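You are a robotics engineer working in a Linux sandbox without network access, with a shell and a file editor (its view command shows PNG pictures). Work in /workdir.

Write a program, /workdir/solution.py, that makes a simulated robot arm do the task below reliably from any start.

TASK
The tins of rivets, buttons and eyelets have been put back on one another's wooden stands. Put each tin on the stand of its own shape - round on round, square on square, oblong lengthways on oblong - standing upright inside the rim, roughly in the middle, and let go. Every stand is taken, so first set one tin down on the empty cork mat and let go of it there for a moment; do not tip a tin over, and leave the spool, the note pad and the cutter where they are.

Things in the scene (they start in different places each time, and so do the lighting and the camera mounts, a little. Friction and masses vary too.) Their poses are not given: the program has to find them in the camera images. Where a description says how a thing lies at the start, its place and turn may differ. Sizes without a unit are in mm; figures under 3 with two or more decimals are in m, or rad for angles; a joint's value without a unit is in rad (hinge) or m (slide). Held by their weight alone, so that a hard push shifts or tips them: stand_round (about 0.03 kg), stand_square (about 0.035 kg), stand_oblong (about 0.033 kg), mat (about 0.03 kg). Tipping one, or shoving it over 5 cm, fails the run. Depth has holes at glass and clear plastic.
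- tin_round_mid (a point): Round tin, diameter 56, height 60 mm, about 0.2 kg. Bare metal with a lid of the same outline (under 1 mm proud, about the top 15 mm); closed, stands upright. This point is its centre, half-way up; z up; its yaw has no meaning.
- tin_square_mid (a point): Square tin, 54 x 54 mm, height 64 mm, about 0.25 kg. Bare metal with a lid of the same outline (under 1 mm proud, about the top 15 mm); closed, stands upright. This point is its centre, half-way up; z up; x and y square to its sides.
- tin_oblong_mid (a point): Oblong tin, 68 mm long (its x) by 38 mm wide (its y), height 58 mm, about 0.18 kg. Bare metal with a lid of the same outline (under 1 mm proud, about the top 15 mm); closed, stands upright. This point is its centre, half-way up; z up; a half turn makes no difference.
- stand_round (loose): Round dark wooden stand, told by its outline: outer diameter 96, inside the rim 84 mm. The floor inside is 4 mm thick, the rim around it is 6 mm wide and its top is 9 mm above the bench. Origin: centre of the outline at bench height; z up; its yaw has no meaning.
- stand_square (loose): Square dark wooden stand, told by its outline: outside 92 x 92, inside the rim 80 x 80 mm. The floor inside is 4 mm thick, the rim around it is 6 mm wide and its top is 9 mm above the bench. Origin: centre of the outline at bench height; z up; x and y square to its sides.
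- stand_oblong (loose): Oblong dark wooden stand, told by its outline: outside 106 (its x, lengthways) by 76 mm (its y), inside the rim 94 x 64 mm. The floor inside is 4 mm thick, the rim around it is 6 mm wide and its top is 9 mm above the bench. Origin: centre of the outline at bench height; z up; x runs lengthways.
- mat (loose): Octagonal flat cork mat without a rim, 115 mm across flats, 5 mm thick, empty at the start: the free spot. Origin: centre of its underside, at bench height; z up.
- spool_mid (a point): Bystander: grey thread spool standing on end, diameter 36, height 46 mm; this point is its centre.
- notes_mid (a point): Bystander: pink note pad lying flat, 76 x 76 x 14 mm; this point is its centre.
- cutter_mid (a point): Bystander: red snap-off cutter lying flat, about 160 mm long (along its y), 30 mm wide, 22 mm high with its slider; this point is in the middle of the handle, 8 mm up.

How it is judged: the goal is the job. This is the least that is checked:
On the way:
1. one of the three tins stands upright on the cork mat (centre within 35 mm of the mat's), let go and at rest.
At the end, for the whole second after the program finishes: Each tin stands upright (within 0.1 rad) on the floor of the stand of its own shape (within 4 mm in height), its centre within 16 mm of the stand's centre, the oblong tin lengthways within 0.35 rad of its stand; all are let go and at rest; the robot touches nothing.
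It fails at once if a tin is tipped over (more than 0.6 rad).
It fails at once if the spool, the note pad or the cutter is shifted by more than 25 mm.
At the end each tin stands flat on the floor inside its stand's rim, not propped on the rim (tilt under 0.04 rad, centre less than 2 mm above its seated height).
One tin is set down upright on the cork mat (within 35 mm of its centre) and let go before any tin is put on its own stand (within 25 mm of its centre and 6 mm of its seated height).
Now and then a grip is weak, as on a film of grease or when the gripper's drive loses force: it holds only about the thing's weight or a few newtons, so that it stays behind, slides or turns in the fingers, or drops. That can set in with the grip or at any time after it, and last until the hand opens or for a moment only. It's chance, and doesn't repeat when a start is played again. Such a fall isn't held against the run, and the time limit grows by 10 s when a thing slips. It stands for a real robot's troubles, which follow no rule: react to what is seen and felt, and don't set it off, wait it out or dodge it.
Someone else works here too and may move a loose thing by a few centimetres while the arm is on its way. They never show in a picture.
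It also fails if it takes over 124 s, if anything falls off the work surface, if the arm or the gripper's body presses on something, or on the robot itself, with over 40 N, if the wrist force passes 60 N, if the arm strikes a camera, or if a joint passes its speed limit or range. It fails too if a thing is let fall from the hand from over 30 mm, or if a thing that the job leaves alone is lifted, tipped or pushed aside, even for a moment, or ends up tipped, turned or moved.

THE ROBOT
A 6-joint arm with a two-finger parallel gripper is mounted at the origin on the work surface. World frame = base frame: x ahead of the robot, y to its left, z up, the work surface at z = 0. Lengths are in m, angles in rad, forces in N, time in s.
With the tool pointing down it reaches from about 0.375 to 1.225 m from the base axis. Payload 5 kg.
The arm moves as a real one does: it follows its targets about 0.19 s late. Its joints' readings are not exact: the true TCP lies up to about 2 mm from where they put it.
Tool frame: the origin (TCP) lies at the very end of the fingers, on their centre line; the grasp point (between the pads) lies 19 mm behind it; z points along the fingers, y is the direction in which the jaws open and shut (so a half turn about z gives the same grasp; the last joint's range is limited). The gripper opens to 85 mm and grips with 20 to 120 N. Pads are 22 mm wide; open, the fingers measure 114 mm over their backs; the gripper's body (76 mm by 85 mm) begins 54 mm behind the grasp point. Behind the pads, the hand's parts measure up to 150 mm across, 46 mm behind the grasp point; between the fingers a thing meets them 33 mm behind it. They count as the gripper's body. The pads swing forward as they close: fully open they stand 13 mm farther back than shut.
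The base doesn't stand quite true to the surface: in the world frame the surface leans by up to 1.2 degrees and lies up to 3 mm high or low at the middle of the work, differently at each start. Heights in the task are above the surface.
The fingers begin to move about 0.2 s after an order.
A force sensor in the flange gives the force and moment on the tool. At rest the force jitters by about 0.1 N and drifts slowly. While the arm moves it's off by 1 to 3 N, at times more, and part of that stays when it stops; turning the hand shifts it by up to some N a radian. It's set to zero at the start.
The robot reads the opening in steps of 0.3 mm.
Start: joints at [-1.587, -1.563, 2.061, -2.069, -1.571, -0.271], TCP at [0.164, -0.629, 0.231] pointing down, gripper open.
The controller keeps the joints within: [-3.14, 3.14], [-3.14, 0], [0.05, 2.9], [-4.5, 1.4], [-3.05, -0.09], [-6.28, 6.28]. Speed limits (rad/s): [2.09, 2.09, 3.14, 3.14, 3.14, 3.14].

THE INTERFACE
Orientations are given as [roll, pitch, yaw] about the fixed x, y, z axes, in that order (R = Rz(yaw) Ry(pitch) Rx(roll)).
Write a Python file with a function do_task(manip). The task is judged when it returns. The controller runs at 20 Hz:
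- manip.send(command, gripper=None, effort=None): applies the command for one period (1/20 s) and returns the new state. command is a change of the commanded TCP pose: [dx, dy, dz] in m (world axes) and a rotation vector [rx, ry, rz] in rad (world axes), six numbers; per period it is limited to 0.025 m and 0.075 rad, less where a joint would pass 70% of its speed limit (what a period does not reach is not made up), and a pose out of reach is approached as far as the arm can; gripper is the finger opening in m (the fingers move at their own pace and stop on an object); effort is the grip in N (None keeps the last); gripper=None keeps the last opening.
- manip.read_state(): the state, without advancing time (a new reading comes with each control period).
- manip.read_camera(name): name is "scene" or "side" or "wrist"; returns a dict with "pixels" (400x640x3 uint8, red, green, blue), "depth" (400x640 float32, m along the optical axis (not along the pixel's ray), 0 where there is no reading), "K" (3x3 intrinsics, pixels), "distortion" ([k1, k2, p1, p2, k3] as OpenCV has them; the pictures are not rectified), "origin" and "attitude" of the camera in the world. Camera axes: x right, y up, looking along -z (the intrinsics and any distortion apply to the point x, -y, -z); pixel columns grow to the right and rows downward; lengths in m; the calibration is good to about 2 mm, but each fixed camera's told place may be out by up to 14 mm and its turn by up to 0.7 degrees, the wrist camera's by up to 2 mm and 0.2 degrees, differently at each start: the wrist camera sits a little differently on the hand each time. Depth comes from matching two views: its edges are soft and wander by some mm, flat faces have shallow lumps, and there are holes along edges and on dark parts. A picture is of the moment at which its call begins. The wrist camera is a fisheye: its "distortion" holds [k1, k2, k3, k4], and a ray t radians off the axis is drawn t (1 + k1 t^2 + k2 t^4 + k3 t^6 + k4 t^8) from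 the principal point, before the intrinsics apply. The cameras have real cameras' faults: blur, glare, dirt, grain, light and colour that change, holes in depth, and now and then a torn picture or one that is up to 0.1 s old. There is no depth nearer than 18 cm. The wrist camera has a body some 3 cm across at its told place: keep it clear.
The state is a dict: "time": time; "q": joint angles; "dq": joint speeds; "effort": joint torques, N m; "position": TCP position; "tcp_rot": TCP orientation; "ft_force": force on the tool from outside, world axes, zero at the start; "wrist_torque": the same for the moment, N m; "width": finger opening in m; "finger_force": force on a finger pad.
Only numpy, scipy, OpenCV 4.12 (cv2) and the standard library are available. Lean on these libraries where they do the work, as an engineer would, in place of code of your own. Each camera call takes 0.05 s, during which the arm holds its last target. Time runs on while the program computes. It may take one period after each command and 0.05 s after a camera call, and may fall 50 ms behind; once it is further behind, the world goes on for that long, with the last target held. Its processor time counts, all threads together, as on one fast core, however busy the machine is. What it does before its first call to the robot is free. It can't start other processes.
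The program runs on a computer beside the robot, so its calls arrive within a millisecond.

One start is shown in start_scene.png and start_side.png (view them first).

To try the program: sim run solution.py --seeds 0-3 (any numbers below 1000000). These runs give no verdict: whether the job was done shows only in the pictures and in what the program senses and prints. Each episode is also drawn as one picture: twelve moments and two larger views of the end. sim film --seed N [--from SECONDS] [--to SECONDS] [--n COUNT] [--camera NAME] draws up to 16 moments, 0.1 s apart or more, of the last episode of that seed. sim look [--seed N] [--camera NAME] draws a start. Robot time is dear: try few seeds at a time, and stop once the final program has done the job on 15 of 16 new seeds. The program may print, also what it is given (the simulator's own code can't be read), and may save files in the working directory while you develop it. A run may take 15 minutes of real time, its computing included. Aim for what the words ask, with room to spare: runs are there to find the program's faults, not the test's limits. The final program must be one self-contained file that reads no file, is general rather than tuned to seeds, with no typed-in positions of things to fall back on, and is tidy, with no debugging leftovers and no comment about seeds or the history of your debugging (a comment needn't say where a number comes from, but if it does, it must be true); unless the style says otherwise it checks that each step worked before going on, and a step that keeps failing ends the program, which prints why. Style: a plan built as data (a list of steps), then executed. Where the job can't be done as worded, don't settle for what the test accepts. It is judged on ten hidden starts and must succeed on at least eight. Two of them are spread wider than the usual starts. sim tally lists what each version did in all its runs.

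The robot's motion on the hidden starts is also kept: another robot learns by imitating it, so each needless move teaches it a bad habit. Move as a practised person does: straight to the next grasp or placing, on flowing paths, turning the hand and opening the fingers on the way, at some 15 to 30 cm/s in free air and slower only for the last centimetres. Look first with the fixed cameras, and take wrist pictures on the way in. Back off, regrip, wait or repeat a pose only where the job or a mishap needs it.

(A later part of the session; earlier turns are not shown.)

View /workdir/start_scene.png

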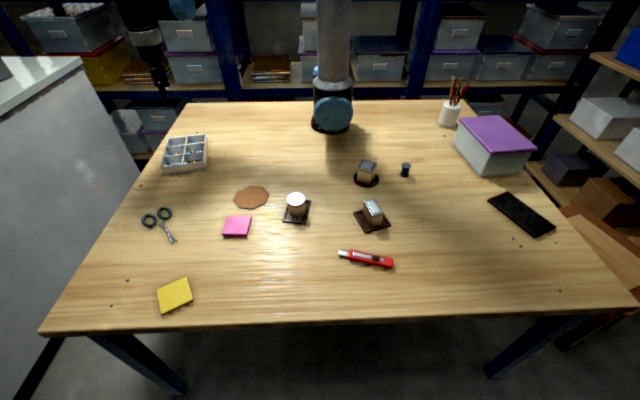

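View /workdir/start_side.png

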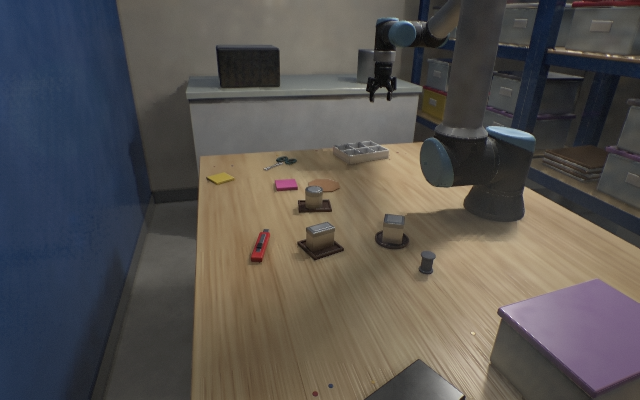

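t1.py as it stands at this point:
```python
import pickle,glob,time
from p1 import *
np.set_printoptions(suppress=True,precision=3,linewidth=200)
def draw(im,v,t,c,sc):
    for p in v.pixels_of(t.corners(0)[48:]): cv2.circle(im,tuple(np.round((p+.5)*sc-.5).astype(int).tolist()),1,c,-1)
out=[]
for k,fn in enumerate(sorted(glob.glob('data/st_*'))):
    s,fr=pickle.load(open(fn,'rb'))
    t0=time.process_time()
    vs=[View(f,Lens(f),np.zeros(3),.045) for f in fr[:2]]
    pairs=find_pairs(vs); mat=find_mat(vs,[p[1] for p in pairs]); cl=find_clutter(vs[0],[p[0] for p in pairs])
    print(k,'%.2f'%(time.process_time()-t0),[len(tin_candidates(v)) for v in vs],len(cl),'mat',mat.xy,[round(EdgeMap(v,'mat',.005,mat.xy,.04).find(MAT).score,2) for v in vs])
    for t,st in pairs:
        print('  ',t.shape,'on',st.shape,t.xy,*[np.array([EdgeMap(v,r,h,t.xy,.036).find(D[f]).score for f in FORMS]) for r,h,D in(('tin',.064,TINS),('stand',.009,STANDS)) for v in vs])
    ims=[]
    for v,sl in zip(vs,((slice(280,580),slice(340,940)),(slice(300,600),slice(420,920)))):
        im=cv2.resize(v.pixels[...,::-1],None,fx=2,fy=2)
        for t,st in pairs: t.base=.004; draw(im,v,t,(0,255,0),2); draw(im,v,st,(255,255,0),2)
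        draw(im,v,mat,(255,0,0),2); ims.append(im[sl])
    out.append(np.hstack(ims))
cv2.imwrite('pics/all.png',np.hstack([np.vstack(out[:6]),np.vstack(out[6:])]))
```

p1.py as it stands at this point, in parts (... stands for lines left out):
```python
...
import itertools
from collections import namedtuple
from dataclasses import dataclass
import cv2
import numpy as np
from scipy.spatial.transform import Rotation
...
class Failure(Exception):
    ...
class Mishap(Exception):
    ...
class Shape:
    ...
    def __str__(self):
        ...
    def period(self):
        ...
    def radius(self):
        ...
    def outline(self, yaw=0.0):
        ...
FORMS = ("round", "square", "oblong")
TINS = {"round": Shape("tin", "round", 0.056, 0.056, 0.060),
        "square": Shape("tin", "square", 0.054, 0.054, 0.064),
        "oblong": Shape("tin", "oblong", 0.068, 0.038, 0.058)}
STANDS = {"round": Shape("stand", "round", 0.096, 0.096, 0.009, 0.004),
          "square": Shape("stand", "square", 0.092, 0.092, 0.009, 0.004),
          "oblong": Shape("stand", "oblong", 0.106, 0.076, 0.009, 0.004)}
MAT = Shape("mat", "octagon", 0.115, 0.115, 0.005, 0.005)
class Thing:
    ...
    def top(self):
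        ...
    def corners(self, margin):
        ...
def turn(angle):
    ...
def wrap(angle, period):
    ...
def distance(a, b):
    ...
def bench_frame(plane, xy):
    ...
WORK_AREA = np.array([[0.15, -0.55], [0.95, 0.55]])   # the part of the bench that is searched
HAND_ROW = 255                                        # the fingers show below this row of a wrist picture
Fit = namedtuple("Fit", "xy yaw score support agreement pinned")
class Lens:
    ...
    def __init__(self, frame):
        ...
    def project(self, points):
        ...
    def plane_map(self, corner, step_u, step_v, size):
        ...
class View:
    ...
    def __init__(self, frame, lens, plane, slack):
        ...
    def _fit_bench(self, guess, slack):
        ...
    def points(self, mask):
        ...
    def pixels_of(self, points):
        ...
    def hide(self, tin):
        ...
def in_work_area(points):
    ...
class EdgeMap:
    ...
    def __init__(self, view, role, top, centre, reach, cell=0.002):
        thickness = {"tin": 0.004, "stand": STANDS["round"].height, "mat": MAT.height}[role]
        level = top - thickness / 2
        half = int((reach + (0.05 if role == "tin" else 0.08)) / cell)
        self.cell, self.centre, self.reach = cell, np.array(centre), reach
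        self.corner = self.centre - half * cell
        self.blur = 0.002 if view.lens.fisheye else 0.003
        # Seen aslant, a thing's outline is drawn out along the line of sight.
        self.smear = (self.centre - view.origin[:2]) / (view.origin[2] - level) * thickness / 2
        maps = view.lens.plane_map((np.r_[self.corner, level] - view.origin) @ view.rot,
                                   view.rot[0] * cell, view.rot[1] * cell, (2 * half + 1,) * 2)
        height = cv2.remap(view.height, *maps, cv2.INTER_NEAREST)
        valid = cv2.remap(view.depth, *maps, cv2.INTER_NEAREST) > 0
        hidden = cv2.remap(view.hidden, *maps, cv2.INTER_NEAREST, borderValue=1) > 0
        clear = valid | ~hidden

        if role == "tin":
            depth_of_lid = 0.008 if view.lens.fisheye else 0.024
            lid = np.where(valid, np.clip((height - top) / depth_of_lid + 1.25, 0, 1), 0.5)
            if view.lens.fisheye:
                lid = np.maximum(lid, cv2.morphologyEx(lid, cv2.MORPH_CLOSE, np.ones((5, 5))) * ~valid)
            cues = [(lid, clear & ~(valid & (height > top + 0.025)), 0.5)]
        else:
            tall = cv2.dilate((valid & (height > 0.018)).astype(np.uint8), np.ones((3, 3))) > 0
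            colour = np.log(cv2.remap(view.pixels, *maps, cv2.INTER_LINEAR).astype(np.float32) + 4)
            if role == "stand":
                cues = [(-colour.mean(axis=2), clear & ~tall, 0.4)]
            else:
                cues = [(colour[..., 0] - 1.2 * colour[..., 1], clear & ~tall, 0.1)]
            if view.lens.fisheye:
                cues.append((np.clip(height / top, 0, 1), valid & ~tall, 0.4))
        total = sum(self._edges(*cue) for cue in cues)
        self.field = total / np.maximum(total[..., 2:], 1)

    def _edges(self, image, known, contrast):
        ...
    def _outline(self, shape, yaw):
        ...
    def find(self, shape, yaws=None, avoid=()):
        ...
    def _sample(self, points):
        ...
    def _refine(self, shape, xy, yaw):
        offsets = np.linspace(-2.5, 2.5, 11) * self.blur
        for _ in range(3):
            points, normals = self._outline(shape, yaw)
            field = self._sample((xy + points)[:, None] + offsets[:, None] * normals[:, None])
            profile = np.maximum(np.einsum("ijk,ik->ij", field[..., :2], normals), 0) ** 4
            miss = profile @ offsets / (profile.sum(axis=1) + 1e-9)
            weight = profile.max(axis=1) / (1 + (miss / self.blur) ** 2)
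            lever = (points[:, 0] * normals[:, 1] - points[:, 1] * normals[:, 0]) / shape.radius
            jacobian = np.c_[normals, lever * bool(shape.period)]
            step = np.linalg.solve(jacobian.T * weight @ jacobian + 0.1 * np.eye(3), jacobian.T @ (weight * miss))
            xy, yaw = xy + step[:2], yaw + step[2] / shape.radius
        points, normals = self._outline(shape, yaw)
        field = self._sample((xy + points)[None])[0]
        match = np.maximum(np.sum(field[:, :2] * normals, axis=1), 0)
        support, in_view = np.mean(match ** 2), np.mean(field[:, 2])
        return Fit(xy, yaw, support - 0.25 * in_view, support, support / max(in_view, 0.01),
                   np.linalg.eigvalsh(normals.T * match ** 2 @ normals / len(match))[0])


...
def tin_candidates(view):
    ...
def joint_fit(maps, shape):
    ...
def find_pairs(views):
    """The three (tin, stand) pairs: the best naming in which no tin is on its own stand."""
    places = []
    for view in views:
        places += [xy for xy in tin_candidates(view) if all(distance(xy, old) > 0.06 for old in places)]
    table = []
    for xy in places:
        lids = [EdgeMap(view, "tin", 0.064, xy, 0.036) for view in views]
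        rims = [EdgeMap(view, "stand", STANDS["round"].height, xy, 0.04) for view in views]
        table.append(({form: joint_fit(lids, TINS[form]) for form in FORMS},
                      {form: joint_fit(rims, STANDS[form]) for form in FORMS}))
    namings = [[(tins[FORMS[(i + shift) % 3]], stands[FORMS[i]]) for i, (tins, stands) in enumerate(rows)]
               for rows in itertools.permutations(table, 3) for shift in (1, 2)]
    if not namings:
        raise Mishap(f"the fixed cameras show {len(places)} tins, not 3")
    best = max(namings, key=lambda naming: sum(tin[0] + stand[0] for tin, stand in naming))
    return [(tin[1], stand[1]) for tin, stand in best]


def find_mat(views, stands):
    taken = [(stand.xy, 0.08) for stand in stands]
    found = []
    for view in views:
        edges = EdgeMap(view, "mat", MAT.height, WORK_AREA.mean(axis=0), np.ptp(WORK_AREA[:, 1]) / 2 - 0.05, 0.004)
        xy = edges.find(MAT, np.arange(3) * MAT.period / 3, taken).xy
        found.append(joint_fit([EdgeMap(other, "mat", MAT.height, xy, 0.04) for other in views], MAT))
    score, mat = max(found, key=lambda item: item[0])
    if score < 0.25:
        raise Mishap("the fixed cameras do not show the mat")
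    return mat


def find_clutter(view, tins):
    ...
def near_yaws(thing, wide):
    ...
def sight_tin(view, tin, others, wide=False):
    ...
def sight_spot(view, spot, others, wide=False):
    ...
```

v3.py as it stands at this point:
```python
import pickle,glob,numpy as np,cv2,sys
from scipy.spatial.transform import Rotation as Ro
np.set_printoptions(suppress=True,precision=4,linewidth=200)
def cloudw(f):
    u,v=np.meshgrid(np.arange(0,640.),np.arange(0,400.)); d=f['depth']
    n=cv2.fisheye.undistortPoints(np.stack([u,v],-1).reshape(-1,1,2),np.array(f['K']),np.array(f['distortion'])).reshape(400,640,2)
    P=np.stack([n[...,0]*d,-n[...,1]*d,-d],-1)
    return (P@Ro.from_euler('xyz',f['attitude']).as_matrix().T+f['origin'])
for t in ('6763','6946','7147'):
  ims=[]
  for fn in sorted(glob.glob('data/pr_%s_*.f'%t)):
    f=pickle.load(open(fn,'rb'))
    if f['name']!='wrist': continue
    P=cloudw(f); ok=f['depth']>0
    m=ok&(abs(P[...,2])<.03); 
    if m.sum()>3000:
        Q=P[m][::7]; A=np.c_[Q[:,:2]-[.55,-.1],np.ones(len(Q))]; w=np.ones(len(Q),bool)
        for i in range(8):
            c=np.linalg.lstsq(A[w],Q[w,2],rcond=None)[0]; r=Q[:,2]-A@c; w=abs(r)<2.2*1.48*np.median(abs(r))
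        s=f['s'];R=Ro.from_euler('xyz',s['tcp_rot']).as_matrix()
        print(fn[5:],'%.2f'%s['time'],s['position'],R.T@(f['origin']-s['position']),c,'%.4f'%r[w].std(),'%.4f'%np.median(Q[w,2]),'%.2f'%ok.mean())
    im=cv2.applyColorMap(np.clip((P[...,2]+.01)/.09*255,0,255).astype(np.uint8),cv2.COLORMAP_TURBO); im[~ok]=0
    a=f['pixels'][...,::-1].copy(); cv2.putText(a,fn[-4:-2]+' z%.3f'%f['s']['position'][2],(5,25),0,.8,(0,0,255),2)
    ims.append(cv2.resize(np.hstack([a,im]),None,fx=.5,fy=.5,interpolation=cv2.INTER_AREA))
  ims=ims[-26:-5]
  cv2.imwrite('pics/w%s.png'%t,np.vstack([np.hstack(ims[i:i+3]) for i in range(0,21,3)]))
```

```bash
cd /workdir; python3 - <<'E'
s=open('p1.py').read()
a=s.index('        if role == "tin":\n            depth_of'); b=s.index('        total = sum(self._edges')
s=s[:a]+'''        red, green, blue = cv2.split(np.log(cv2.remap(view.pixels, *maps, cv2.INTER_LINEAR).astype(np.float32) + 6))

        # A cue is (an image that is higher on the thing, where it is known, its usual contrast).
        if role == "tin" and view.lens.fisheye:
            lid = np.where(valid, np.clip((height - top) / 0.008 + 1.25, 0, 1), 0.5)
            lid = np.where(valid, lid, np.maximum(lid, cv2.morphologyEx(lid, cv2.MORPH_CLOSE, np.ones((5, 5)))))
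            cues = [(lid, clear, 0.3)]
        elif role == "tin":
            cues = [(blue - red, clear, 0.2)]
        else:
            low = cv2.dilate((valid & (height > 0.018)).astype(np.uint8), np.ones((3, 3))) == 0
            if role == "stand":
                cues = [(-(red + green + blue) / 3, clear & low, 0.35)]
            else:
                cues = [(red - 0.8 * green - 0.4 * blue, clear & low, 0.08)]
            if view.lens.fisheye:
                cues.append((np.clip(height / top, 0, 1), valid & low, 0.35))
'''+s[b:]
s=s.replace("clear = valid | ~hidden\n\n","clear = valid | ~hidden\n").replace('0.064, xy, 0.036','0.064, xy, 0.044').replace('height, xy, 0.04)','height, xy, 0.044)').replace('score < 0.25','score < 0.15')
s=s.replace("support - 0.25 * in_view","support - 0.15 * in_view")
open('p1.py','w').write(s)
E
OMP_NUM_THREADS=1 python3 t1.py
cat > t3.py <<'E'
import pickle,glob,time
from p1 import *
import p1
np.set_printoptions(suppress=True,precision=1,linewidth=200)
of=EdgeMap.find; last=[]
def f2(self,*a,**k):
    r=of(self,*a,**k); last.append(r); return r
EdgeMap.find=f2
for t in ('6763','6946','7147'):
    fr=[pickle.load(open(f,'rb')) for f in sorted(glob.glob('data/pr_%s_*.f'%t))]
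    vs=[View(f,Lens(f),np.zeros(3),.045) for f in fr[:2]]
    pairs=find_pairs(vs); mat=find_mat(vs,[p[1] for p in pairs]); L=Lens(fr[2]); plane=np.zeros(3)
    res={}
    for i,f in enumerate(fr):
        if f['name']!='wrist': continue
        t0=time.process_time(); v=View(f,L,plane,.03); plane=v.plane; tv=time.process_time()-t0
        p=f['s']['position']; held=f['s']['width']<.07
        tins=[q[0] for q in pairs]
        for tn in tins:
            tn.base=.004
            if held and distance(tn.xy,p)<.04: v.hide(Thing(tn.shape,p[:2],f['s']['tcp_rot'][2],p[2]-plane@np.r_[p[:2],1]-.023))
            else: v.hide(tn) if 0 else None
        for th in tins+[q[1] for q in pairs]+[mat]:
            if distance(th.xy,p)>.13: continue
            t0=time.process_time()
            r=(sight_tin if th.shape.role=='tin' else sight_spot)(v,th,[]); F=last[-1]
            res.setdefault(str(th.shape),[]).append('%d z%.3f d%.3f %s xy %s yaw %.2f sup %.2f agr %.2f pin %.2f %s ms %d+%d'%(i,p[2],distance(th.xy,p),'OK' if r else '--',(F.xy-th.xy)*1000,F.yaw-th.yaw,F.support,F.agreement,F.pinned,'b%.1f t%.3f'%(r.base*1e3,r.tilt) if r else '',tv*1e3,(time.process_time()-t0)*1e3))
    if t!='6946':
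      for k in res: print(t,k); print('\n'.join('  '+x for x in res[k]))
E
OMP_NUM_THREADS=1 python3 t3.py
```

```text
0 0.32 [3, 3] 52 mat [ 0.575 -0.047] [np.float64(0.69), np.float64(0.66)]
   square tin on round stand [ 0.577 -0.2  ] [0.326 0.346 0.188] [0.127 0.14  0.178] [0.47  0.3   0.231] [0.446 0.291 0.175]
   oblong tin on square stand [ 0.461 -0.316] [0.311 0.273 0.363] [-0.006  0.008  0.12 ] [0.418 0.63  0.254] [0.235 0.341 0.245]
   round tin on oblong stand [0.543 0.174] [0.369 0.251 0.1  ] [0.26  0.128 0.087] [0.165 0.264 0.428] [0.207 0.243 0.593]
1 0.25 [3, 3] 55 mat [0.486 0.26 ] [np.float64(0.61), np.float64(0.65)]
   square tin on round stand [ 0.544 -0.277] [0.447 0.528 0.252] [0.064 0.061 0.039] [0.479 0.316 0.268] [0.387 0.267 0.159]
   oblong tin on square stand [0.557 0.002] [0.243 0.181 0.422] [0.034 0.038 0.272] [0.307 0.533 0.286] [0.244 0.454 0.224]
   round tin on oblong stand [ 0.697 -0.085] [0.527 0.403 0.178] [0.206 0.134 0.056] [0.242 0.314 0.55 ] [0.145 0.244 0.419]
2 0.24 [3, 3] 34 mat [ 0.471 -0.188] [np.float64(0.69), np.float64(0.49)]
   square tin on round stand [ 0.65 -0.19] [0.428 0.452 0.256] [0.095 0.131 0.043] [0.546 0.316 0.256] [0.464 0.292 0.18 ]
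   oblong tin on square stand [0.534 0.038] [0.321 0.304 0.378] [0.094 0.061 0.376] [0.375 0.59  0.364] [0.256 0.463 0.311]
   round tin on oblong stand [0.669 0.211] [0.39  0.473 0.284] [0.325 0.134 0.111] [0.301 0.32  0.525] [0.172 0.256 0.582]
3 0.25 [3, 3] 46 mat [ 0.451 -0.282] [np.float64(0.69), np.float64(0.54)]
   square tin on round stand [ 0.549 -0.033] [0.384 0.542 0.302] [0.141 0.114 0.075] [0.474 0.299 0.257] [0.257 0.2   0.115]
   oblong tin on square stand [0.442 0.026] [0.224 0.28  0.446] [0.02  0.064 0.23 ] [0.321 0.46  0.335] [0.254 0.494 0.274]
   round tin on oblong stand [0.604 0.134] [0.314 0.187 0.189] [0.399 0.193 0.121] [0.217 0.261 0.506] [0.13  0.277 0.54 ]
4 0.25 [3, 3] 59 mat [0.407 0.136] [np.float64(0.58), np.float64(0.46)]
   square tin on round stand [0.596 0.162] [0.433 0.476 0.303] [0.255 0.302 0.128] [0.449 0.292 0.24 ] [0.423 0.247 0.188]
   oblong tin on square stand [ 0.579 -0.018] [0.322 0.251 0.502] [-0.014 -0.017  0.089] [0.411 0.614 0.431] [0.289 0.44  0.238]
   round tin on oblong stand [ 0.589 -0.34 ] [0.523 0.324 0.318] [ 0.    -0.009  0.003] [0.286 0.353 0.552] [0.193 0.256 0.507]
5 0.24 [3, 3] 52 mat [ 0.582 -0.16 ] [np.float64(0.76), np.float64(0.69)]
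   square tin on round stand [ 0.435 -0.186] [0.194 0.301 0.127] [0.142 0.17  0.091] [0.373 0.216 0.169] [0.435 0.277 0.217]
   oblong tin on square stand [0.58  0.057] [0.241 0.219 0.413] [-0.011  0.017  0.156] [0.358 0.579 0.298] [0.294 0.537 0.343]
   round tin on oblong stand [0.567 0.279] [0.39  0.243 0.157] [0.457 0.268 0.099] [0.224 0.309 0.531] [0.176 0.305 0.521]
6 0.25 [3, 3] 51 mat [0.5   0.325] [np.float64(0.78), np.float64(0.57)]
   square tin on round stand [0.587 0.068] [0.549 0.63  0.315] [0.204 0.22  0.111] [0.572 0.356 0.267] [0.454 0.239 0.162]
   oblong tin on square stand [ 0.647 -0.039] [0.167 0.225 0.533] [0.026 0.046 0.148] [0.315 0.534 0.36 ] [0.18  0.367 0.291]
   round tin on oblong stand [ 0.561 -0.247] [0.58  0.447 0.357] [0.097 0.035 0.01 ] [0.235 0.314 0.541] [0.169 0.248 0.494]
7 0.24 [3, 3] 54 mat [ 0.41  -0.267] [np.float64(0.36), np.float64(0.3)]
   square tin on round stand [ 0.415 -0.077] [0.111 0.135 0.264] [0.199 0.202 0.101] [0.258 0.14  0.091] [0.39  0.253 0.149]
   oblong tin on square stand [ 0.596 -0.009] [0.11  0.084 0.128] [0.06  0.014 0.308] [0.068 0.234 0.109] [0.188 0.334 0.306]
   round tin on oblong stand [0.569 0.127] [0.292 0.225 0.113] [0.414 0.239 0.126] [0.067 0.155 0.289] [0.168 0.22  0.513]
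8 0.25 [3, 3] 69 mat [ 0.369 -0.286] [np.float64(0.43), np.float64(0.34)]
   square tin on round stand [0.476 0.03 ] [0.319 0.328 0.257] [0.138 0.252 0.109] [0.467 0.313 0.255] [0.414 0.281 0.188]
   oblong tin on square stand [ 0.56  -0.111] [0.247 0.2   0.405] [0.09  0.074 0.293] [0.383 0.592 0.343] [0.16  0.417 0.212]
   round tin on oblong stand [0.586 0.179] [0.45  0.289 0.206] [0.378 0.241 0.06 ] [0.24  0.321 0.54 ] [0.152 0.256 0.472]
9 0.25 [3, 3] 56 mat [0.684 0.119] [np.float64(0.81), np.float64(0.6)]
   square tin on round stand [ 0.51  -0.009] [0.394 0.524 0.334] [0.233 0.308 0.064] [0.548 0.339 0.247] [0.394 0.217 0.118]
   oblong tin on square stand [ 0.325 -0.303] [0.214 0.145 0.366] [-0.022 -0.003  0.063] [0.356 0.542 0.287] [0.19  0.374 0.211]
   round tin on oblong stand [ 0.517 -0.212] [0.294 0.408 0.269] [0.261 0.174 0.081] [0.238 0.322 0.504] [0.128 0.227 0.438]
10 0.26 [3, 3] 50 mat [ 0.489 -0.061] [np.float64(0.68), np.float64(0.56)]
   square tin on round stand [ 0.402 -0.185] [0.308 0.359 0.212] [0.11  0.13  0.024] [0.475 0.329 0.238] [0.412 0.299 0.171]
   oblong tin on square stand [ 0.687 -0.013] [0.264 0.271 0.543] [0.089 0.071 0.272] [0.365 0.55  0.356] [0.224 0.479 0.342]
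   round tin on oblong stand [0.523 0.157] [0.363 0.267 0.188] [0.315 0.165 0.086] [0.24  0.352 0.546] [0.182 0.285 0.564]
11 0.27 [3, 3] 42 mat [0.688 0.23 ] [np.float64(0.72), np.float64(0.47)]
   square tin on round stand [ 0.59 -0.12] [0.383 0.468 0.145] [0.155 0.184 0.05 ] [0.481 0.302 0.272] [0.344 0.196 0.112]
   oblong tin on square stand [0.479 0.073] [0.152 0.098 0.346] [0.056 0.052 0.144] [0.261 0.492 0.31 ] [0.112 0.324 0.199]
   round tin on oblong stand [ 0.394 -0.309] [0.233 0.171 0.251] [ 0.044  0.018 -0.027] [0.275 0.332 0.548] [0.088 0.177 0.4  ]
6763 round tin
  8 z0.194 d0.058 OK xy [ -1.5 -10.5] yaw 0.00 sup 0.76 agr 0.76 pin 0.37 b4.6 t0.005 ms 2+6
  9 z0.191 d0.014 OK xy [-1.4 -9.3] yaw 0.00 sup 0.75 agr 0.75 pin 0.36 b4.5 t0.002 ms 3+5
  10 z0.189 d0.006 OK xy [-1.3 -9.2] yaw 0.00 sup 0.76 agr 0.76 pin 0.36 b4.6 t0.006 ms 3+4
  11 z0.170 d0.005 OK xy [-1.  -9.7] yaw 0.00 sup 0.74 agr 0.74 pin 0.35 b4.6 t0.006 ms 3+5
  12 z0.130 d0.005 OK xy [-1.5 -9.7] yaw 0.00 sup 0.76 agr 0.76 pin 0.37 b4.6 t0.002 ms 3+4
  13 z0.101 d0.006 OK xy [-1.8 -9.7] yaw 0.00 sup 0.68 agr 0.74 pin 0.31 b4.6 t0.000 ms 3+5
  14 z0.095 d0.006 OK xy [ -2.  -10.1] yaw 0.00 sup 0.59 agr 0.69 pin 0.24 b4.6 t0.005 ms 2+4
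  15 z0.097 d0.007 OK xy [ -1.7 -10. ] yaw 0.00 sup 0.67 agr 0.68 pin 0.30 b4.6 t0.002 ms 3+5
  16 z0.121 d0.061 OK xy [-1.6 -9.3] yaw 0.00 sup 0.77 agr 0.77 pin 0.37 b4.6 t0.005 ms 3+4
6763 oblong stand
  8 z0.194 d0.052 OK xy [-0.9 -6.8] yaw 0.00 sup 0.56 agr 0.68 pin 0.23 b0.0 t0.000 ms 2+6
  9 z0.191 d0.008 OK xy [-0.7 -7.2] yaw -0.00 sup 0.62 agr 0.72 pin 0.26 b0.0 t0.000 ms 3+5
  10 z0.189 d0.005 OK xy [-0.8 -6.8] yaw 0.00 sup 0.60 agr 0.69 pin 0.25 b0.0 t0.000 ms 3+5
  11 z0.170 d0.005 OK xy [-0.8 -6.7] yaw 0.00 sup 0.62 agr 0.72 pin 0.26 b0.0 t0.000 ms 3+5
  12 z0.130 d0.005 OK xy [-0.8 -7.2] yaw 0.00 sup 0.60 agr 0.71 pin 0.24 b0.0 t0.000 ms 3+5
  13 z0.101 d0.005 OK xy [-0.7 -7.5] yaw 0.00 sup 0.55 agr 0.70 pin 0.23 b0.0 t0.000 ms 3+5
  14 z0.095 d0.005 OK xy [-0.8 -7.6] yaw 0.00 sup 0.53 agr 0.70 pin 0.22 b0.0 t0.000 ms 2+5
  15 z0.097 d0.010 OK xy [-0.7 -7.6] yaw 0.00 sup 0.53 agr 0.72 pin 0.24 b0.0 t0.000 ms 3+5
  16 z0.121 d0.067 OK xy [-0.7 -7.4] yaw 0.01 sup 0.57 agr 0.75 pin 0.28 b0.0 t0.000 ms 3+5
6763 oblong tin
  17 z0.163 d0.066 OK xy [ 0.6 -7.8] yaw 0.09 sup 0.54 agr 0.73 pin 0.23 b4.7 t0.002 ms 3+7
  18 z0.187 d0.008 OK xy [ 1.1 -6. ] yaw 0.09 sup 0.76 agr 0.76 pin 0.35 b4.7 t0.003 ms 3+6
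  19 z0.189 d0.004 OK xy [ 1.5 -6. ] yaw 0.10 sup 0.75 agr 0.75 pin 0.34 b4.7 t0.009 ms 3+8
  20 z0.170 d0.004 OK xy [ 1.7 -5.8] yaw 0.08 sup 0.73 agr 0.73 pin 0.33 b4.7 t0.005 ms 4+9
  21 z0.130 d0.004 OK xy [ 1.1 -6.7] yaw 0.10 sup 0.72 agr 0.75 pin 0.36 b4.7 t0.003 ms 5+10
  22 z0.101 d0.003 OK xy [ 1.6 -7.7] yaw 0.09 sup 0.55 agr 0.69 pin 0.24 b4.8 t0.011 ms 3+10
  23 z0.095 d0.003 OK xy [ 1.7 -7.7] yaw 0.09 sup 0.49 agr 0.68 pin 0.22 b4.8 t0.012 ms 3+9
  24 z0.097 d0.001 OK xy [ 1.5 -7.9] yaw 0.12 sup 0.55 agr 0.68 pin 0.25 b4.7 t0.008 ms 4+9
  25 z0.121 d0.030 OK xy [ 1.4 -5.7] yaw 0.08 sup 0.73 agr 0.73 pin 0.35 b4.7 t0.009 ms 4+8
  26 z0.163 d0.083 OK xy [ 1.6 -4.7] yaw 0.06 sup 0.70 agr 0.70 pin 0.34 b4.8 t0.012 ms 4+7
  27 z0.187 d0.114 OK xy [ 0.9 -5.3] yaw 0.08 sup 0.65 agr 0.75 pin 0.28 b4.8 t0.010 ms 4+7
  28 z0.189 d0.118 OK xy [ 1.4 -5.2] yaw 0.09 sup 0.64 agr 0.76 pin 0.27 b4.8 t0.004 ms 3+6
  29 z0.170 d0.118 OK xy [ 1. -5.] yaw 0.05 sup 0.60 agr 0.76 pin 0.26 b4.8 t0.004 ms 3+6
  30 z0.130 d0.118 OK xy [ 1.2 -4.5] yaw 0.10 sup 0.54 agr 0.78 pin 0.22 b4.8 t0.018 ms 3+7
  31 z0.101 d0.118 -- xy [ 0.1 -3.7] yaw 0.14 sup 0.34 agr 0.53 pin 0.15  ms 3+4
  32 z0.095 d0.118 -- xy [ 0.  -3.4] yaw 0.18 sup 0.31 agr 0.47 pin 0.15  ms 3+4
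  33 z0.094 d0.113 -- xy [ 0.1 -3.8] yaw 0.16 sup 0.33 agr 0.37 pin 0.15  ms 3+4
  34 z0.082 d0.113 -- xy [ 1.2 -6.5] yaw 0.08 sup 0.29 agr 0.37 pin 0.13  ms 2+4
  35 z0.056 d0.113 -- xy [-1.3  0.9] yaw -0.45 sup 0.16 agr 0.22 pin 0.02  ms 2+4
  36 z0.037 d0.113 -- xy [0.4 5.9] yaw -0.50 sup 0.16 agr 0.34 pin 0.00  ms 1+4
  37 z0.034 d0.113 -- xy [0.2 8. ] yaw -0.46 sup 0.15 agr 0.33 pin 0.00  ms 1+4
  38 z0.034 d0.113 -- xy [0.4 7.9] yaw -0.48 sup 0.16 agr 0.34 pin 0.00  ms 1+4
  39 z0.055 d0.113 -- xy [55.2 56.2] yaw -0.48 sup 0.10 agr 0.31 pin 0.00  ms 2+4
  40 z0.098 d0.113 -- xy [ 0.7 -5. ] yaw 0.15 sup 0.34 agr 0.39 pin 0.16  ms 2+4
  41 z0.130 d0.113 OK xy [ 1.8 -5. ] yaw 0.09 sup 0.72 agr 0.78 pin 0.32 b4.8 t0.006 ms 2+7
  42 z0.136 d0.113 OK xy [ 1.7 -5.3] yaw 0.08 sup 0.73 agr 0.77 pin 0.32 b4.8 t0.007 ms 2+7
  45 z0.035 d0.113 -- xy [0.4 7.9] yaw -0.50 sup 0.16 agr 0.35 pin 0.00  ms 1+4
  46 z0.054 d0.113 -- xy [-0.5  2.4] yaw -0.45 sup 0.16 agr 0.22 pin 0.01  ms 2+4
  47 z0.095 d0.113 -- xy [ 0.3 -3.8] yaw 0.17 sup 0.32 agr 0.37 pin 0.15  ms 3+4
  48 z0.124 d0.113 OK xy [ 1.7 -4.9] yaw 0.08 sup 0.70 agr 0.76 pin 0.31 b4.7 t0.010 ms 2+6
6763 square stand
  17 z0.163 d0.060 OK xy [-0.3 -5.6] yaw 0.01 sup 0.42 agr 0.65 pin 0.18 b0.0 t0.000 ms 3+6
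  18 z0.187 d0.003 OK xy [-1.6 -6.5] yaw 0.01 sup 0.44 agr 0.61 pin 0.22 b0.0 t0.000 ms 3+5
  19 z0.189 d0.006 OK xy [-1.9 -6.6] yaw 0.02 sup 0.48 agr 0.62 pin 0.23 b0.0 t0.000 ms 3+7
  20 z0.170 d0.006 OK xy [-1.6 -6.9] yaw 0.02 sup 0.46 agr 0.67 pin 0.21 b0.0 t0.000 ms 4+7
  21 z0.130 d0.006 OK xy [-1.8 -6.9] yaw 0.02 sup 0.45 agr 0.71 pin 0.20 b0.0 t0.000 ms 5+7
  22 z0.101 d0.006 OK xy [-1.4 -6.8] yaw 0.02 sup 0.45 agr 0.72 pin 0.20 b0.0 t0.000 ms 3+7
  23 z0.095 d0.006 OK xy [-1.7 -6.9] yaw 0.02 sup 0.45 agr 0.72 pin 0.20 b0.0 t0.000 ms 3+6
  24 z0.097 d0.009 OK xy [-1.8 -6.8] yaw 0.02 sup 0.45 agr 0.73 pin 0.20 b0.0 t0.000 ms 4+6
  25 z0.121 d0.039 OK xy [-1.4 -7.2] yaw 0.01 sup 0.60 agr 0.73 pin 0.24 b0.0 t0.000 ms 4+6
  26 z0.163 d0.092 OK xy [-1.6 -7. ] yaw 0.00 sup 0.52 agr 0.73 pin 0.19 b0.0 t0.000 ms 4+6
  27 z0.187 d0.123 OK xy [-1.4 -7.2] yaw 0.00 sup 0.42 agr 0.70 pin 0.15 b0.0 t0.000 ms 4+5
  28 z0.189 d0.126 OK xy [-1.6 -7. ] yaw 0.00 sup 0.41 agr 0.73 pin 0.13 b0.0 t0.000 ms 3+5
  29 z0.170 d0.126 OK xy [-1.3 -6.9] yaw 0.01 sup 0.41 agr 0.73 pin 0.13 b0.0 t0.000 ms 3+5
  30 z0.130 d0.126 OK xy [-0.8 -6.7] yaw 0.01 sup 0.35 agr 0.74 pin 0.09 b0.0 t0.000 ms 3+5
  31 z0.101 d0.127 OK xy [-0.4 -6.9] yaw 0.02 sup 0.32 agr 0.56 pin 0.08 b0.0 t0.000 ms 3+5
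  32 z0.095 d0.127 OK xy [-0.4 -6.9] yaw 0.02 sup 0.32 agr 0.53 pin 0.09 b0.0 t0.000 ms 3+5
  33 z0.094 d0.122 -- xy [-0.5 -7.1] yaw 0.02 sup 0.33 agr 0.45 pin 0.11  ms 3+5
  34 z0.082 d0.121 -- xy [-1.3 -7.6] yaw 0.01 sup 0.30 agr 0.41 pin 0.11  ms 2+5
  35 z0.056 d0.122 -- xy [-15.2  32.9] yaw 0.03 sup 0.26 agr 0.28 pin 0.11  ms 2+5
  36 z0.037 d0.122 -- xy [-1.1 -7. ] yaw 0.02 sup 0.28 agr 0.49 pin 0.07  ms 1+5
  37 z0.034 d0.121 OK xy [-1.4 -7. ] yaw 0.02 sup 0.30 agr 0.55 pin 0.08 b0.0 t0.000 ms 1+5
  38 z0.034 d0.122 OK xy [-1.1 -7. ] yaw 0.02 sup 0.29 agr 0.54 pin 0.07 b0.0 t0.000 ms 1+5
  39 z0.055 d0.122 -- xy [-1.2 -7.9] yaw 0.01 sup 0.26 agr 0.36 pin 0.08  ms 2+5
  40 z0.098 d0.122 -- xy [-0.9 -7.4] yaw 0.01 sup 0.31 agr 0.43 pin 0.11  ms 2+5
  41 z0.130 d0.122 OK xy [-0.6 -7.3] yaw 0.01 sup 0.43 agr 0.72 pin 0.14 b0.0 t0.000 ms 2+5
  42 z0.136 d0.122 OK xy [-0.4 -7.2] yaw 0.02 sup 0.43 agr 0.73 pin 0.14 b0.0 t0.000 ms 2+5
  45 z0.035 d0.122 OK xy [-1.2 -7. ] yaw 0.02 sup 0.30 agr 0.54 pin 0.07 b0.0 t0.000 ms 1+5
  46 z0.054 d0.122 -- xy [-1.1 -7.8] yaw 0.01 sup 0.26 agr 0.36 pin 0.08  ms 2+5
  47 z0.095 d0.121 -- xy [-0.6 -7.3] yaw 0.01 sup 0.31 agr 0.44 pin 0.11  ms 3+5
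  48 z0.124 d0.121 OK xy [-1.1 -7.2] yaw 0.01 sup 0.36 agr 0.71 pin 0.13 b0.0 t0.000 ms 2+5
6763 round stand
  18 z0.187 d0.127 OK xy [-1.4 -5.5] yaw 0.00 sup 0.41 agr 0.70 pin 0.18 b0.0 t0.000 ms 3+2
  19 z0.189 d0.123 OK xy [-0.8 -5. ] yaw 0.00 sup 0.41 agr 0.70 pin 0.18 b0.0 t0.000 ms 3+3
  20 z0.170 d0.123 OK xy [-1.  -5.3] yaw 0.00 sup 0.44 agr 0.74 pin 0.19 b0.0 t0.000 ms 4+4
  21 z0.130 d0.123 OK xy [-0.9 -5. ] yaw 0.00 sup 0.31 agr 0.70 pin 0.12 b0.0 t0.000 ms 5+4
  22 z0.101 d0.123 OK xy [-1.2 -5.4] yaw 0.00 sup 0.24 agr 0.69 pin 0.07 b0.0 t0.000 ms 3+4
  23 z0.095 d0.123 OK xy [-1.1 -5.3] yaw 0.00 sup 0.24 agr 0.68 pin 0.07 b0.0 t0.000 ms 3+3
  24 z0.097 d0.120 OK xy [-0.7 -5. ] yaw 0.00 sup 0.24 agr 0.71 pin 0.07 b0.0 t0.000 ms 4+3
  25 z0.121 d0.089 OK xy [-0.3 -4.9] yaw 0.00 sup 0.34 agr 0.74 pin 0.16 b0.0 t0.000 ms 4+3
  26 z0.163 d0.037 OK xy [-1.3 -5.6] yaw 0.00 sup 0.48 agr 0.75 pin 0.19 b0.0 t0.000 ms 4+3
  27 z0.187 d0.006 OK xy [-0.9 -6. ] yaw 0.00 sup 0.52 agr 0.74 pin 0.20 b0.0 t0.000 ms 4+3
  28 z0.189 d0.002 OK xy [-1.2 -5.9] yaw 0.00 sup 0.52 agr 0.74 pin 0.20 b0.0 t0.000 ms 3+3
  29 z0.170 d0.002 OK xy [-1.1 -6. ] yaw 0.00 sup 0.52 agr 0.74 pin 0.21 b0.0 t0.000 ms 3+3
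  30 z0.130 d0.002 OK xy [-1.2 -6.6] yaw 0.00 sup 0.49 agr 0.72 pin 0.19 b0.0 t0.000 ms 3+3
  31 z0.101 d0.002 OK xy [-1.1 -6.6] yaw 0.00 sup 0.44 agr 0.74 pin 0.19 b0.0 t0.000 ms 3+3
  32 z0.095 d0.002 OK xy [-1.2 -6.4] yaw 0.00 sup 0.46 agr 0.71 pin 0.19 b0.0 t0.000 ms 3+3
  33 z0.094 d0.010 OK xy [-0.6 -7.2] yaw 0.00 sup 0.44 agr 0.65 pin 0.19 b0.0 t0.000 ms 3+2
  34 z0.082 d0.010 OK xy [-1.3 -7.2] yaw 0.00 sup 0.44 agr 0.68 pin 0.19 b0.0 t0.000 ms 2+2
  35 z0.056 d0.010 OK xy [-1.3 -7.2] yaw 0.00 sup 0.39 agr 0.68 pin 0.19 b0.0 t0.000 ms 2+2
  36 z0.037 d0.010 OK xy [-3.  -6.8] yaw 0.00 sup 0.35 agr 0.67 pin 0.17 b0.0 t0.000 ms 1+2
  37 z0.034 d0.010 OK xy [-2.9 -6.9] yaw 0.00 sup 0.32 agr 0.70 pin 0.14 b0.0 t0.000 ms 1+2
  38 z0.034 d0.010 OK xy [-2.9 -7. ] yaw 0.00 sup 0.34 agr 0.72 pin 0.16 b0.0 t0.000 ms 1+3
  39 z0.055 d0.010 OK xy [-0.8 -6.8] yaw 0.00 sup 0.37 agr 0.73 pin 0.18 b0.0 t0.000 ms 2+2
  40 z0.098 d0.010 OK xy [-0.5 -6.9] yaw 0.00 sup 0.43 agr 0.74 pin 0.19 b0.0 t0.000 ms 2+2
  41 z0.130 d0.010 OK xy [-0.6 -6.6] yaw 0.00 sup 0.46 agr 0.74 pin 0.19 b0.0 t0.000 ms 2+2
  42 z0.136 d0.010 OK xy [-0.4 -6.6] yaw 0.00 sup 0.47 agr 0.76 pin 0.19 b0.0 t0.000 ms 2+2
  45 z0.035 d0.010 OK xy [-3.  -6.9] yaw 0.00 sup 0.35 agr 0.69 pin 0.17 b0.0 t0.000 ms 1+3
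  46 z0.054 d0.010 OK xy [-0.7 -6.8] yaw 0.00 sup 0.37 agr 0.66 pin 0.18 b0.0 t0.000 ms 2+3
  47 z0.095 d0.010 OK xy [-0.7 -7. ] yaw 0.00 sup 0.41 agr 0.61 pin 0.19 b0.0 t0.000 ms 3+2
  48 z0.124 d0.010 OK xy [-0.5 -6.6] yaw 0.00 sup 0.43 agr 0.74 pin 0.19 b0.0 t0.000 ms 2+2
6763 square tin
  19 z0.189 d0.127 -- xy [  5.9 -11. ] yaw 0.11 sup 0.39 agr 0.77 pin 0.19  ms 3+5
  20 z0.170 d0.127 -- xy [  6.2 -11.4] yaw 0.10 sup 0.34 agr 0.77 pin 0.15  ms 4+6
  21 z0.130 d0.127 -- xy [  5.4 -12.7] yaw 0.15 sup 0.19 agr 0.81 pin 0.05  ms 5+7
  22 z0.101 d0.126 -- xy [  4.1 -28. ] yaw -0.02 sup 0.05 agr 0.50 pin 0.00  ms 3+6
  23 z0.095 d0.126 -- xy [  0.1 -40. ] yaw -0.15 sup 0.00 agr 0.07 pin -0.00  ms 3+5
  24 z0.097 d0.124 -- xy [  3.9 -28. ] yaw -0.01 sup 0.05 agr 0.50 pin 0.00  ms 4+5
  25 z0.121 d0.093 -- xy [  5.8 -11.5] yaw 0.10 sup 0.32 agr 0.79 pin 0.13  ms 4+6
  26 z0.163 d0.041 OK xy [ 6.6 -9.9] yaw 0.09 sup 0.61 agr 0.76 pin 0.25 b4.7 t0.008 ms 4+7
  27 z0.187 d0.010 OK xy [ 5.9 -9.5] yaw 0.08 sup 0.74 agr 0.74 pin 0.34 b4.8 t0.009 ms 4+9
  28 z0.189 d0.007 OK xy [ 6.3 -9.8] yaw 0.08 sup 0.75 agr 0.75 pin 0.35 b4.7 t0.006 ms 3+7
  29 z0.170 d0.007 OK xy [ 5.9 -9.5] yaw 0.08 sup 0.77 agr 0.77 pin 0.36 b4.8 t0.002 ms 3+7
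  30 z0.130 d0.007 OK xy [  6.1 -10.2] yaw 0.08 sup 0.72 agr 0.76 pin 0.33 b4.8 t0.006 ms 3+7
  31 z0.101 d0.007 OK xy [  7.  -10.4] yaw 0.08 sup 0.54 agr 0.62 pin 0.26 b4.8 t0.009 ms 3+8
  32 z0.095 d0.007 -- xy [  7.1 -10.6] yaw 0.09 sup 0.37 agr 0.46 pin 0.15  ms 3+5
  33 z0.094 d0.011 -- xy [  7.2 -10.6] yaw 0.08 sup 0.42 agr 0.52 pin 0.11  ms 3+5
  34 z0.082 d0.011 -- xy [  9.4 -11.4] yaw 0.08 sup 0.24 agr 0.45 pin 0.09  ms 2+4
  35 z0.056 d0.011 -- xy [ 15.5 -11.9] yaw -0.00 sup 0.15 agr 0.32 pin 0.05  ms 2+5
  36 z0.037 d0.011 -- xy [ 7.5 21.5] yaw -0.31 sup 0.02 agr 0.17 pin 0.00  ms 1+5
  37 z0.034 d0.011 -- xy [16.8 11. ] yaw -0.36 sup 0.03 agr 0.21 pin -0.00  ms 1+5
  38 z0.034 d0.011 -- xy [15.3 13.3] yaw -0.46 sup 0.04 agr 0.22 pin -0.00  ms 1+4
  39 z0.055 d0.011 -- xy [16.9  9.8] yaw 0.59 sup 0.10 agr 0.37 pin 0.00  ms 2+5
  40 z0.098 d0.011 -- xy [ 6.7 33.3] yaw 0.65 sup 0.16 agr 0.52 pin 0.01  ms 2+4
  41 z0.130 d0.011 -- xy [ 4.3 24.2] yaw 0.14 sup 0.12 agr 0.29 pin 0.01  ms 2+5
  42 z0.136 d0.011 -- xy [ 3. 32.] yaw 0.26 sup 0.11 agr 0.28 pin 0.00  ms 2+5
  45 z0.035 d0.011 -- xy [ -4.6 -20.8] yaw 0.46 sup 0.02 agr 0.20 pin 0.00  ms 1+5
  46 z0.054 d0.011 -- xy [ 15.2 -14.6] yaw 0.04 sup 0.17 agr 0.36 pin 0.05  ms 2+5
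  47 z0.095 d0.011 -- xy [  5.9 -12.3] yaw 0.07 sup 0.46 agr 0.57 pin 0.11  ms 3+5
  48 z0.124 d0.011 OK xy [  5.5 -11.7] yaw 0.06 sup 0.71 agr 0.77 pin 0.33 b4.8 t0.004 ms 2+7
7147 oblong tin
  7 z0.200 d0.106 -- xy [ 0.7 -1.3] yaw 0.05 sup 0.40 agr 0.70 pin 0.20  ms 2+5
  8 z0.194 d0.039 OK xy [ 1.6 -0. ] yaw 0.04 sup 0.76 agr 0.76 pin 0.35 b5.0 t0.003 ms 3+6
  9 z0.191 d0.005 OK xy [ 1.8 -0.4] yaw 0.03 sup 0.73 agr 0.73 pin 0.35 b5.2 t0.013 ms 2+6
  10 z0.189 d0.005 OK xy [ 1.1 -0.2] yaw 0.03 sup 0.74 agr 0.74 pin 0.34 b5.2 t0.007 ms 2+6
  11 z0.170 d0.005 OK xy [ 0.9 -0.4] yaw 0.04 sup 0.70 agr 0.70 pin 0.34 b5.2 t0.009 ms 2+7
  12 z0.130 d0.005 OK xy [ 1.1 -0.6] yaw 0.07 sup 0.64 agr 0.64 pin 0.32 b5.2 t0.017 ms 4+9
  13 z0.101 d0.005 OK xy [ 1.3 -1.1] yaw 0.04 sup 0.60 agr 0.72 pin 0.29 b5.2 t0.011 ms 4+9
  14 z0.095 d0.005 OK xy [ 1.3 -0.9] yaw 0.05 sup 0.56 agr 0.72 pin 0.24 b5.2 t0.014 ms 2+7
  15 z0.097 d0.009 OK xy [ 1.3 -1.1] yaw 0.05 sup 0.61 agr 0.75 pin 0.27 b5.3 t0.013 ms 2+8
  16 z0.121 d0.051 OK xy [ 1.3 -0.5] yaw 0.04 sup 0.69 agr 0.69 pin 0.33 b5.2 t0.010 ms 4+7
  17 z0.162 d0.123 OK xy [1.3 1. ] yaw 0.05 sup 0.78 agr 0.78 pin 0.38 b5.2 t0.008 ms 2+8
7147 square stand
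  7 z0.200 d0.101 OK xy [ 1.5 -1.2] yaw 0.01 sup 0.44 agr 0.69 pin 0.18 b0.0 t0.000 ms 2+5
  8 z0.194 d0.034 OK xy [ 0.7 -1.7] yaw 0.02 sup 0.41 agr 0.64 pin 0.16 b0.0 t0.000 ms 3+5
  9 z0.191 d0.003 OK xy [ 0.9 -1.7] yaw 0.01 sup 0.44 agr 0.68 pin 0.17 b0.0 t0.000 ms 2+5
  10 z0.189 d0.010 OK xy [ 0.8 -1.8] yaw 0.01 sup 0.42 agr 0.68 pin 0.17 b0.0 t0.000 ms 2+5
  11 z0.170 d0.010 OK xy [ 0.5 -1.6] yaw 0.01 sup 0.42 agr 0.69 pin 0.17 b0.0 t0.000 ms 2+7
  12 z0.130 d0.010 OK xy [ 0.6 -1.7] yaw 0.01 sup 0.37 agr 0.51 pin 0.15 b0.0 t0.000 ms 4+7
  13 z0.101 d0.010 OK xy [ 0.6 -1.9] yaw 0.01 sup 0.38 agr 0.62 pin 0.16 b0.0 t0.000 ms 4+6
  14 z0.095 d0.010 OK xy [ 0.4 -1.8] yaw 0.01 sup 0.38 agr 0.62 pin 0.16 b0.0 t0.000 ms 2+5
  15 z0.097 d0.014 OK xy [ 0.3 -1.5] yaw 0.00 sup 0.37 agr 0.60 pin 0.15 b0.0 t0.000 ms 2+7
  16 z0.121 d0.056 OK xy [ 0.2 -2.1] yaw 0.01 sup 0.44 agr 0.68 pin 0.18 b0.0 t0.000 ms 4+5
  17 z0.162 d0.128 OK xy [ 0.5 -2.7] yaw 0.01 sup 0.59 agr 0.70 pin 0.24 b0.0 t0.000 ms 2+7
7147 square tin
  16 z0.121 d0.114 -- xy [13.2 -6.3] yaw -0.09 sup 0.11 agr 0.54 pin 0.04  ms 4+5
  17 z0.162 d0.042 OK xy [ 6.6 -1.5] yaw 0.00 sup 0.63 agr 0.77 pin 0.30 b5.4 t0.003 ms 2+7
  18 z0.187 d0.008 OK xy [ 7.3 -1. ] yaw 0.01 sup 0.76 agr 0.76 pin 0.37 b5.2 t0.010 ms 4+9
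  19 z0.189 d0.010 OK xy [ 6.9 -1.4] yaw 0.01 sup 0.78 agr 0.78 pin 0.37 b5.1 t0.003 ms 4+9
  20 z0.170 d0.010 OK xy [ 7.1 -1.5] yaw 0.01 sup 0.73 agr 0.73 pin 0.36 b5.2 t0.008 ms 3+7
  21 z0.130 d0.010 OK xy [ 6.4 -1.7] yaw 0.01 sup 0.64 agr 0.75 pin 0.31 b5.2 t0.007 ms 2+7
  22 z0.101 d0.010 OK xy [ 6.8 -2.2] yaw 0.02 sup 0.51 agr 0.72 pin 0.25 b5.3 t0.006 ms 3+9
  23 z0.095 d0.010 -- xy [ 7.6 -2.4] yaw -0.02 sup 0.35 agr 0.51 pin 0.17  ms 3+6
  24 z0.097 d0.012 -- xy [ 7.2 -2.4] yaw 0.02 sup 0.44 agr 0.56 pin 0.20  ms 3+7
  25 z0.121 d0.101 OK xy [ 6.7 -0.8] yaw 0.02 sup 0.72 agr 0.72 pin 0.35 b5.3 t0.015 ms 2+6
7147 round stand
  16 z0.121 d0.115 OK xy [2.3 2.1] yaw 0.00 sup 0.34 agr 0.72 pin 0.15 b0.0 t0.000 ms 4+3
  17 z0.162 d0.043 OK xy [1.8 1.1] yaw 0.00 sup 0.38 agr 0.63 pin 0.16 b0.0 t0.000 ms 2+4
  18 z0.187 d0.004 OK xy [1.5 0.2] yaw 0.00 sup 0.44 agr 0.61 pin 0.18 b0.0 t0.000 ms 4+4
  19 z0.189 d0.007 OK xy [ 1.3 -0.1] yaw 0.00 sup 0.44 agr 0.62 pin 0.18 b0.0 t0.000 ms 4+4
  20 z0.170 d0.007 OK xy [ 1.1 -0.3] yaw 0.00 sup 0.50 agr 0.72 pin 0.20 b0.0 t0.000 ms 3+3
  21 z0.130 d0.007 OK xy [ 1.2 -0.1] yaw 0.00 sup 0.44 agr 0.66 pin 0.18 b0.0 t0.000 ms 2+3
  22 z0.101 d0.007 OK xy [ 1.  -0.2] yaw 0.00 sup 0.43 agr 0.67 pin 0.18 b0.0 t0.000 ms 3+4
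  23 z0.095 d0.007 OK xy [ 0.9 -0.3] yaw 0.00 sup 0.43 agr 0.69 pin 0.18 b0.0 t0.000 ms 3+4
  24 z0.097 d0.011 OK xy [ 0.8 -0.2] yaw 0.00 sup 0.42 agr 0.65 pin 0.18 b0.0 t0.000 ms 3+2
  25 z0.121 d0.103 OK xy [ 0.8 -1.5] yaw 0.00 sup 0.46 agr 0.61 pin 0.19 b0.0 t0.000 ms 2+2
7147 mat
  25 z0.121 d0.052 OK xy [-1.1 -3.5] yaw -0.03 sup 0.59 agr 0.69 pin 0.29 b0.0 t0.000 ms 2+5
  26 z0.162 d0.107 OK xy [-0.8 -2.6] yaw -0.02 sup 0.67 agr 0.67 pin 0.33 b0.0 t0.000 ms 2+5
7147 round tin
  26 z0.162 d0.115 -- xy [  6. -12.] yaw 0.00 sup 0.00 agr 0.00 pin 0.00  ms 2+2
  27 z0.187 d0.020 OK xy [-0.5 -0.9] yaw 0.00 sup 0.61 agr 0.70 pin 0.27 b5.0 t0.006 ms 2+4
  28 z0.189 d0.011 OK xy [-1.  -1.2] yaw 0.00 sup 0.71 agr 0.71 pin 0.33 b5.1 t0.001 ms 3+5
  29 z0.170 d0.011 OK xy [-0.8 -0.5] yaw 0.00 sup 0.73 agr 0.73 pin 0.35 b5.1 t0.003 ms 3+5
  30 z0.130 d0.011 OK xy [-0.6 -1.7] yaw 0.00 sup 0.62 agr 0.75 pin 0.26 b5.0 t0.002 ms 3+5
  31 z0.100 d0.010 OK xy [-0.5 -1.8] yaw 0.00 sup 0.47 agr 0.65 pin 0.17 b5.1 t0.003 ms 2+4
  32 z0.095 d0.010 -- xy [-0.8 -1.7] yaw 0.00 sup 0.35 agr 0.57 pin 0.15  ms 2+2
  33 z0.094 d0.004 -- xy [ 0.2 -3.2] yaw 0.00 sup 0.36 agr 0.41 pin 0.15  ms 2+2
  34 z0.081 d0.004 -- xy [ 3.3 -0.7] yaw 0.00 sup 0.18 agr 0.36 pin 0.06  ms 3+3
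  35 z0.055 d0.004 -- xy [7.6 3.8] yaw 0.00 sup 0.23 agr 0.48 pin 0.08  ms 2+2
  36 z0.036 d0.005 -- xy [12.7  9.7] yaw 0.00 sup 0.08 agr 0.20 pin 0.02  ms 1+2
  37 z0.033 d0.004 -- xy [ 6.2 12.4] yaw 0.00 sup 0.02 agr 0.17 pin 0.00  ms 1+2
  38 z0.033 d0.005 -- xy [ 8.  11.7] yaw 0.00 sup 0.04 agr 0.28 pin 0.00  ms 1+2
  39 z0.054 d0.005 -- xy [2.  8.7] yaw 0.00 sup 0.06 agr 0.50 pin 0.00  ms 2+2
  40 z0.097 d0.004 -- xy [-4.5 10.7] yaw 0.00 sup 0.13 agr 0.48 pin 0.02  ms 3+3
  41 z0.129 d0.004 -- xy [-12.9  15.9] yaw 0.00 sup 0.14 agr 0.41 pin 0.02  ms 3+3
  42 z0.135 d0.005 -- xy [-14.4  16.4] yaw 0.00 sup 0.14 agr 0.40 pin 0.02  ms 3+3
  45 z0.034 d0.005 -- xy [-56. -56.] yaw 0.00 sup 0.00 agr 0.00 pin 0.00  ms 1+2
  46 z0.053 d0.005 -- xy [8.7 1.8] yaw 0.00 sup 0.23 agr 0.52 pin 0.09  ms 2+2
  47 z0.094 d0.004 -- xy [-0.4 -6.7] yaw 0.00 sup 0.35 agr 0.42 pin 0.12  ms 2+3
  48 z0.124 d0.004 OK xy [-0.3 -5.5] yaw 0.00 sup 0.70 agr 0.73 pin 0.32 b5.1 t0.004 ms 4+6
7147 oblong stand
  26 z0.162 d0.113 -- xy [-1.4 -1.1] yaw -0.02 sup 0.27 agr 0.46 pin 0.13  ms 2+5
  27 z0.187 d0.017 OK xy [-1.9 -1.4] yaw -0.00 sup 0.44 agr 0.60 pin 0.16 b0.0 t0.000 ms 2+7
  28 z0.189 d0.007 OK xy [-1.8 -1.6] yaw 0.00 sup 0.48 agr 0.65 pin 0.19 b0.0 t0.000 ms 3+7
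  29 z0.170 d0.007 OK xy [-1.7 -1.4] yaw -0.01 sup 0.43 agr 0.59 pin 0.18 b0.0 t0.000 ms 3+6
  30 z0.130 d0.007 OK xy [-1.7 -1.5] yaw -0.01 sup 0.38 agr 0.64 pin 0.14 b0.0 t0.000 ms 3+5
  31 z0.100 d0.007 OK xy [-1.4 -1.9] yaw -0.02 sup 0.37 agr 0.65 pin 0.16 b0.0 t0.000 ms 2+5
  32 z0.095 d0.007 OK xy [-1.8 -2. ] yaw -0.02 sup 0.35 agr 0.62 pin 0.16 b0.0 t0.000 ms 2+5
  33 z0.094 d0.007 OK xy [-0.6 -3.2] yaw -0.00 sup 0.44 agr 0.66 pin 0.19 b0.0 t0.000 ms 2+6
  34 z0.081 d0.007 OK xy [-1.  -3.1] yaw -0.00 sup 0.38 agr 0.58 pin 0.17 b0.0 t0.000 ms 3+6
  35 z0.055 d0.007 OK xy [-1.1 -3.1] yaw -0.01 sup 0.39 agr 0.64 pin 0.17 b0.0 t0.000 ms 2+5
  36 z0.036 d0.007 OK xy [-0.9 -3.3] yaw 0.00 sup 0.35 agr 0.64 pin 0.15 b0.0 t0.000 ms 1+5
  37 z0.033 d0.007 -- xy [-1.7 -2.5] yaw 0.00 sup 0.26 agr 0.48 pin 0.13  ms 1+5
  38 z0.033 d0.007 OK xy [-0.6 -3. ] yaw -0.01 sup 0.33 agr 0.61 pin 0.15 b0.0 t0.000 ms 1+5
  39 z0.054 d0.007 OK xy [-1.1 -3. ] yaw -0.01 sup 0.39 agr 0.67 pin 0.15 b0.0 t0.000 ms 2+6
  40 z0.097 d0.007 OK xy [-0.2 -3.3] yaw -0.01 sup 0.41 agr 0.66 pin 0.18 b0.0 t0.000 ms 3+7
  41 z0.129 d0.007 OK xy [ 0.4 -3.4] yaw -0.00 sup 0.43 agr 0.65 pin 0.19 b0.0 t0.000 ms 3+7
  42 z0.135 d0.007 OK xy [ 0.6 -3.8] yaw -0.01 sup 0.36 agr 0.53 pin 0.17 b0.0 t0.000 ms 3+6
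  45 z0.034 d0.007 OK xy [-0.5 -3.3] yaw -0.00 sup 0.35 agr 0.64 pin 0.15 b0.0 t0.000 ms 1+5
  46 z0.053 d0.007 OK xy [-1.4 -3.1] yaw -0.00 sup 0.37 agr 0.61 pin 0.15 b0.0 t0.000 ms 2+5
  47 z0.094 d0.007 OK xy [-0.6 -3.1] yaw -0.01 sup 0.43 agr 0.65 pin 0.19 b0.0 t0.000 ms 2+6
  48 z0.124 d0.007 OK xy [-0.2 -2.9] yaw -0.00 sup 0.49 agr 0.69 pin 0.24 b0.0 t0.000 ms 4+7
```

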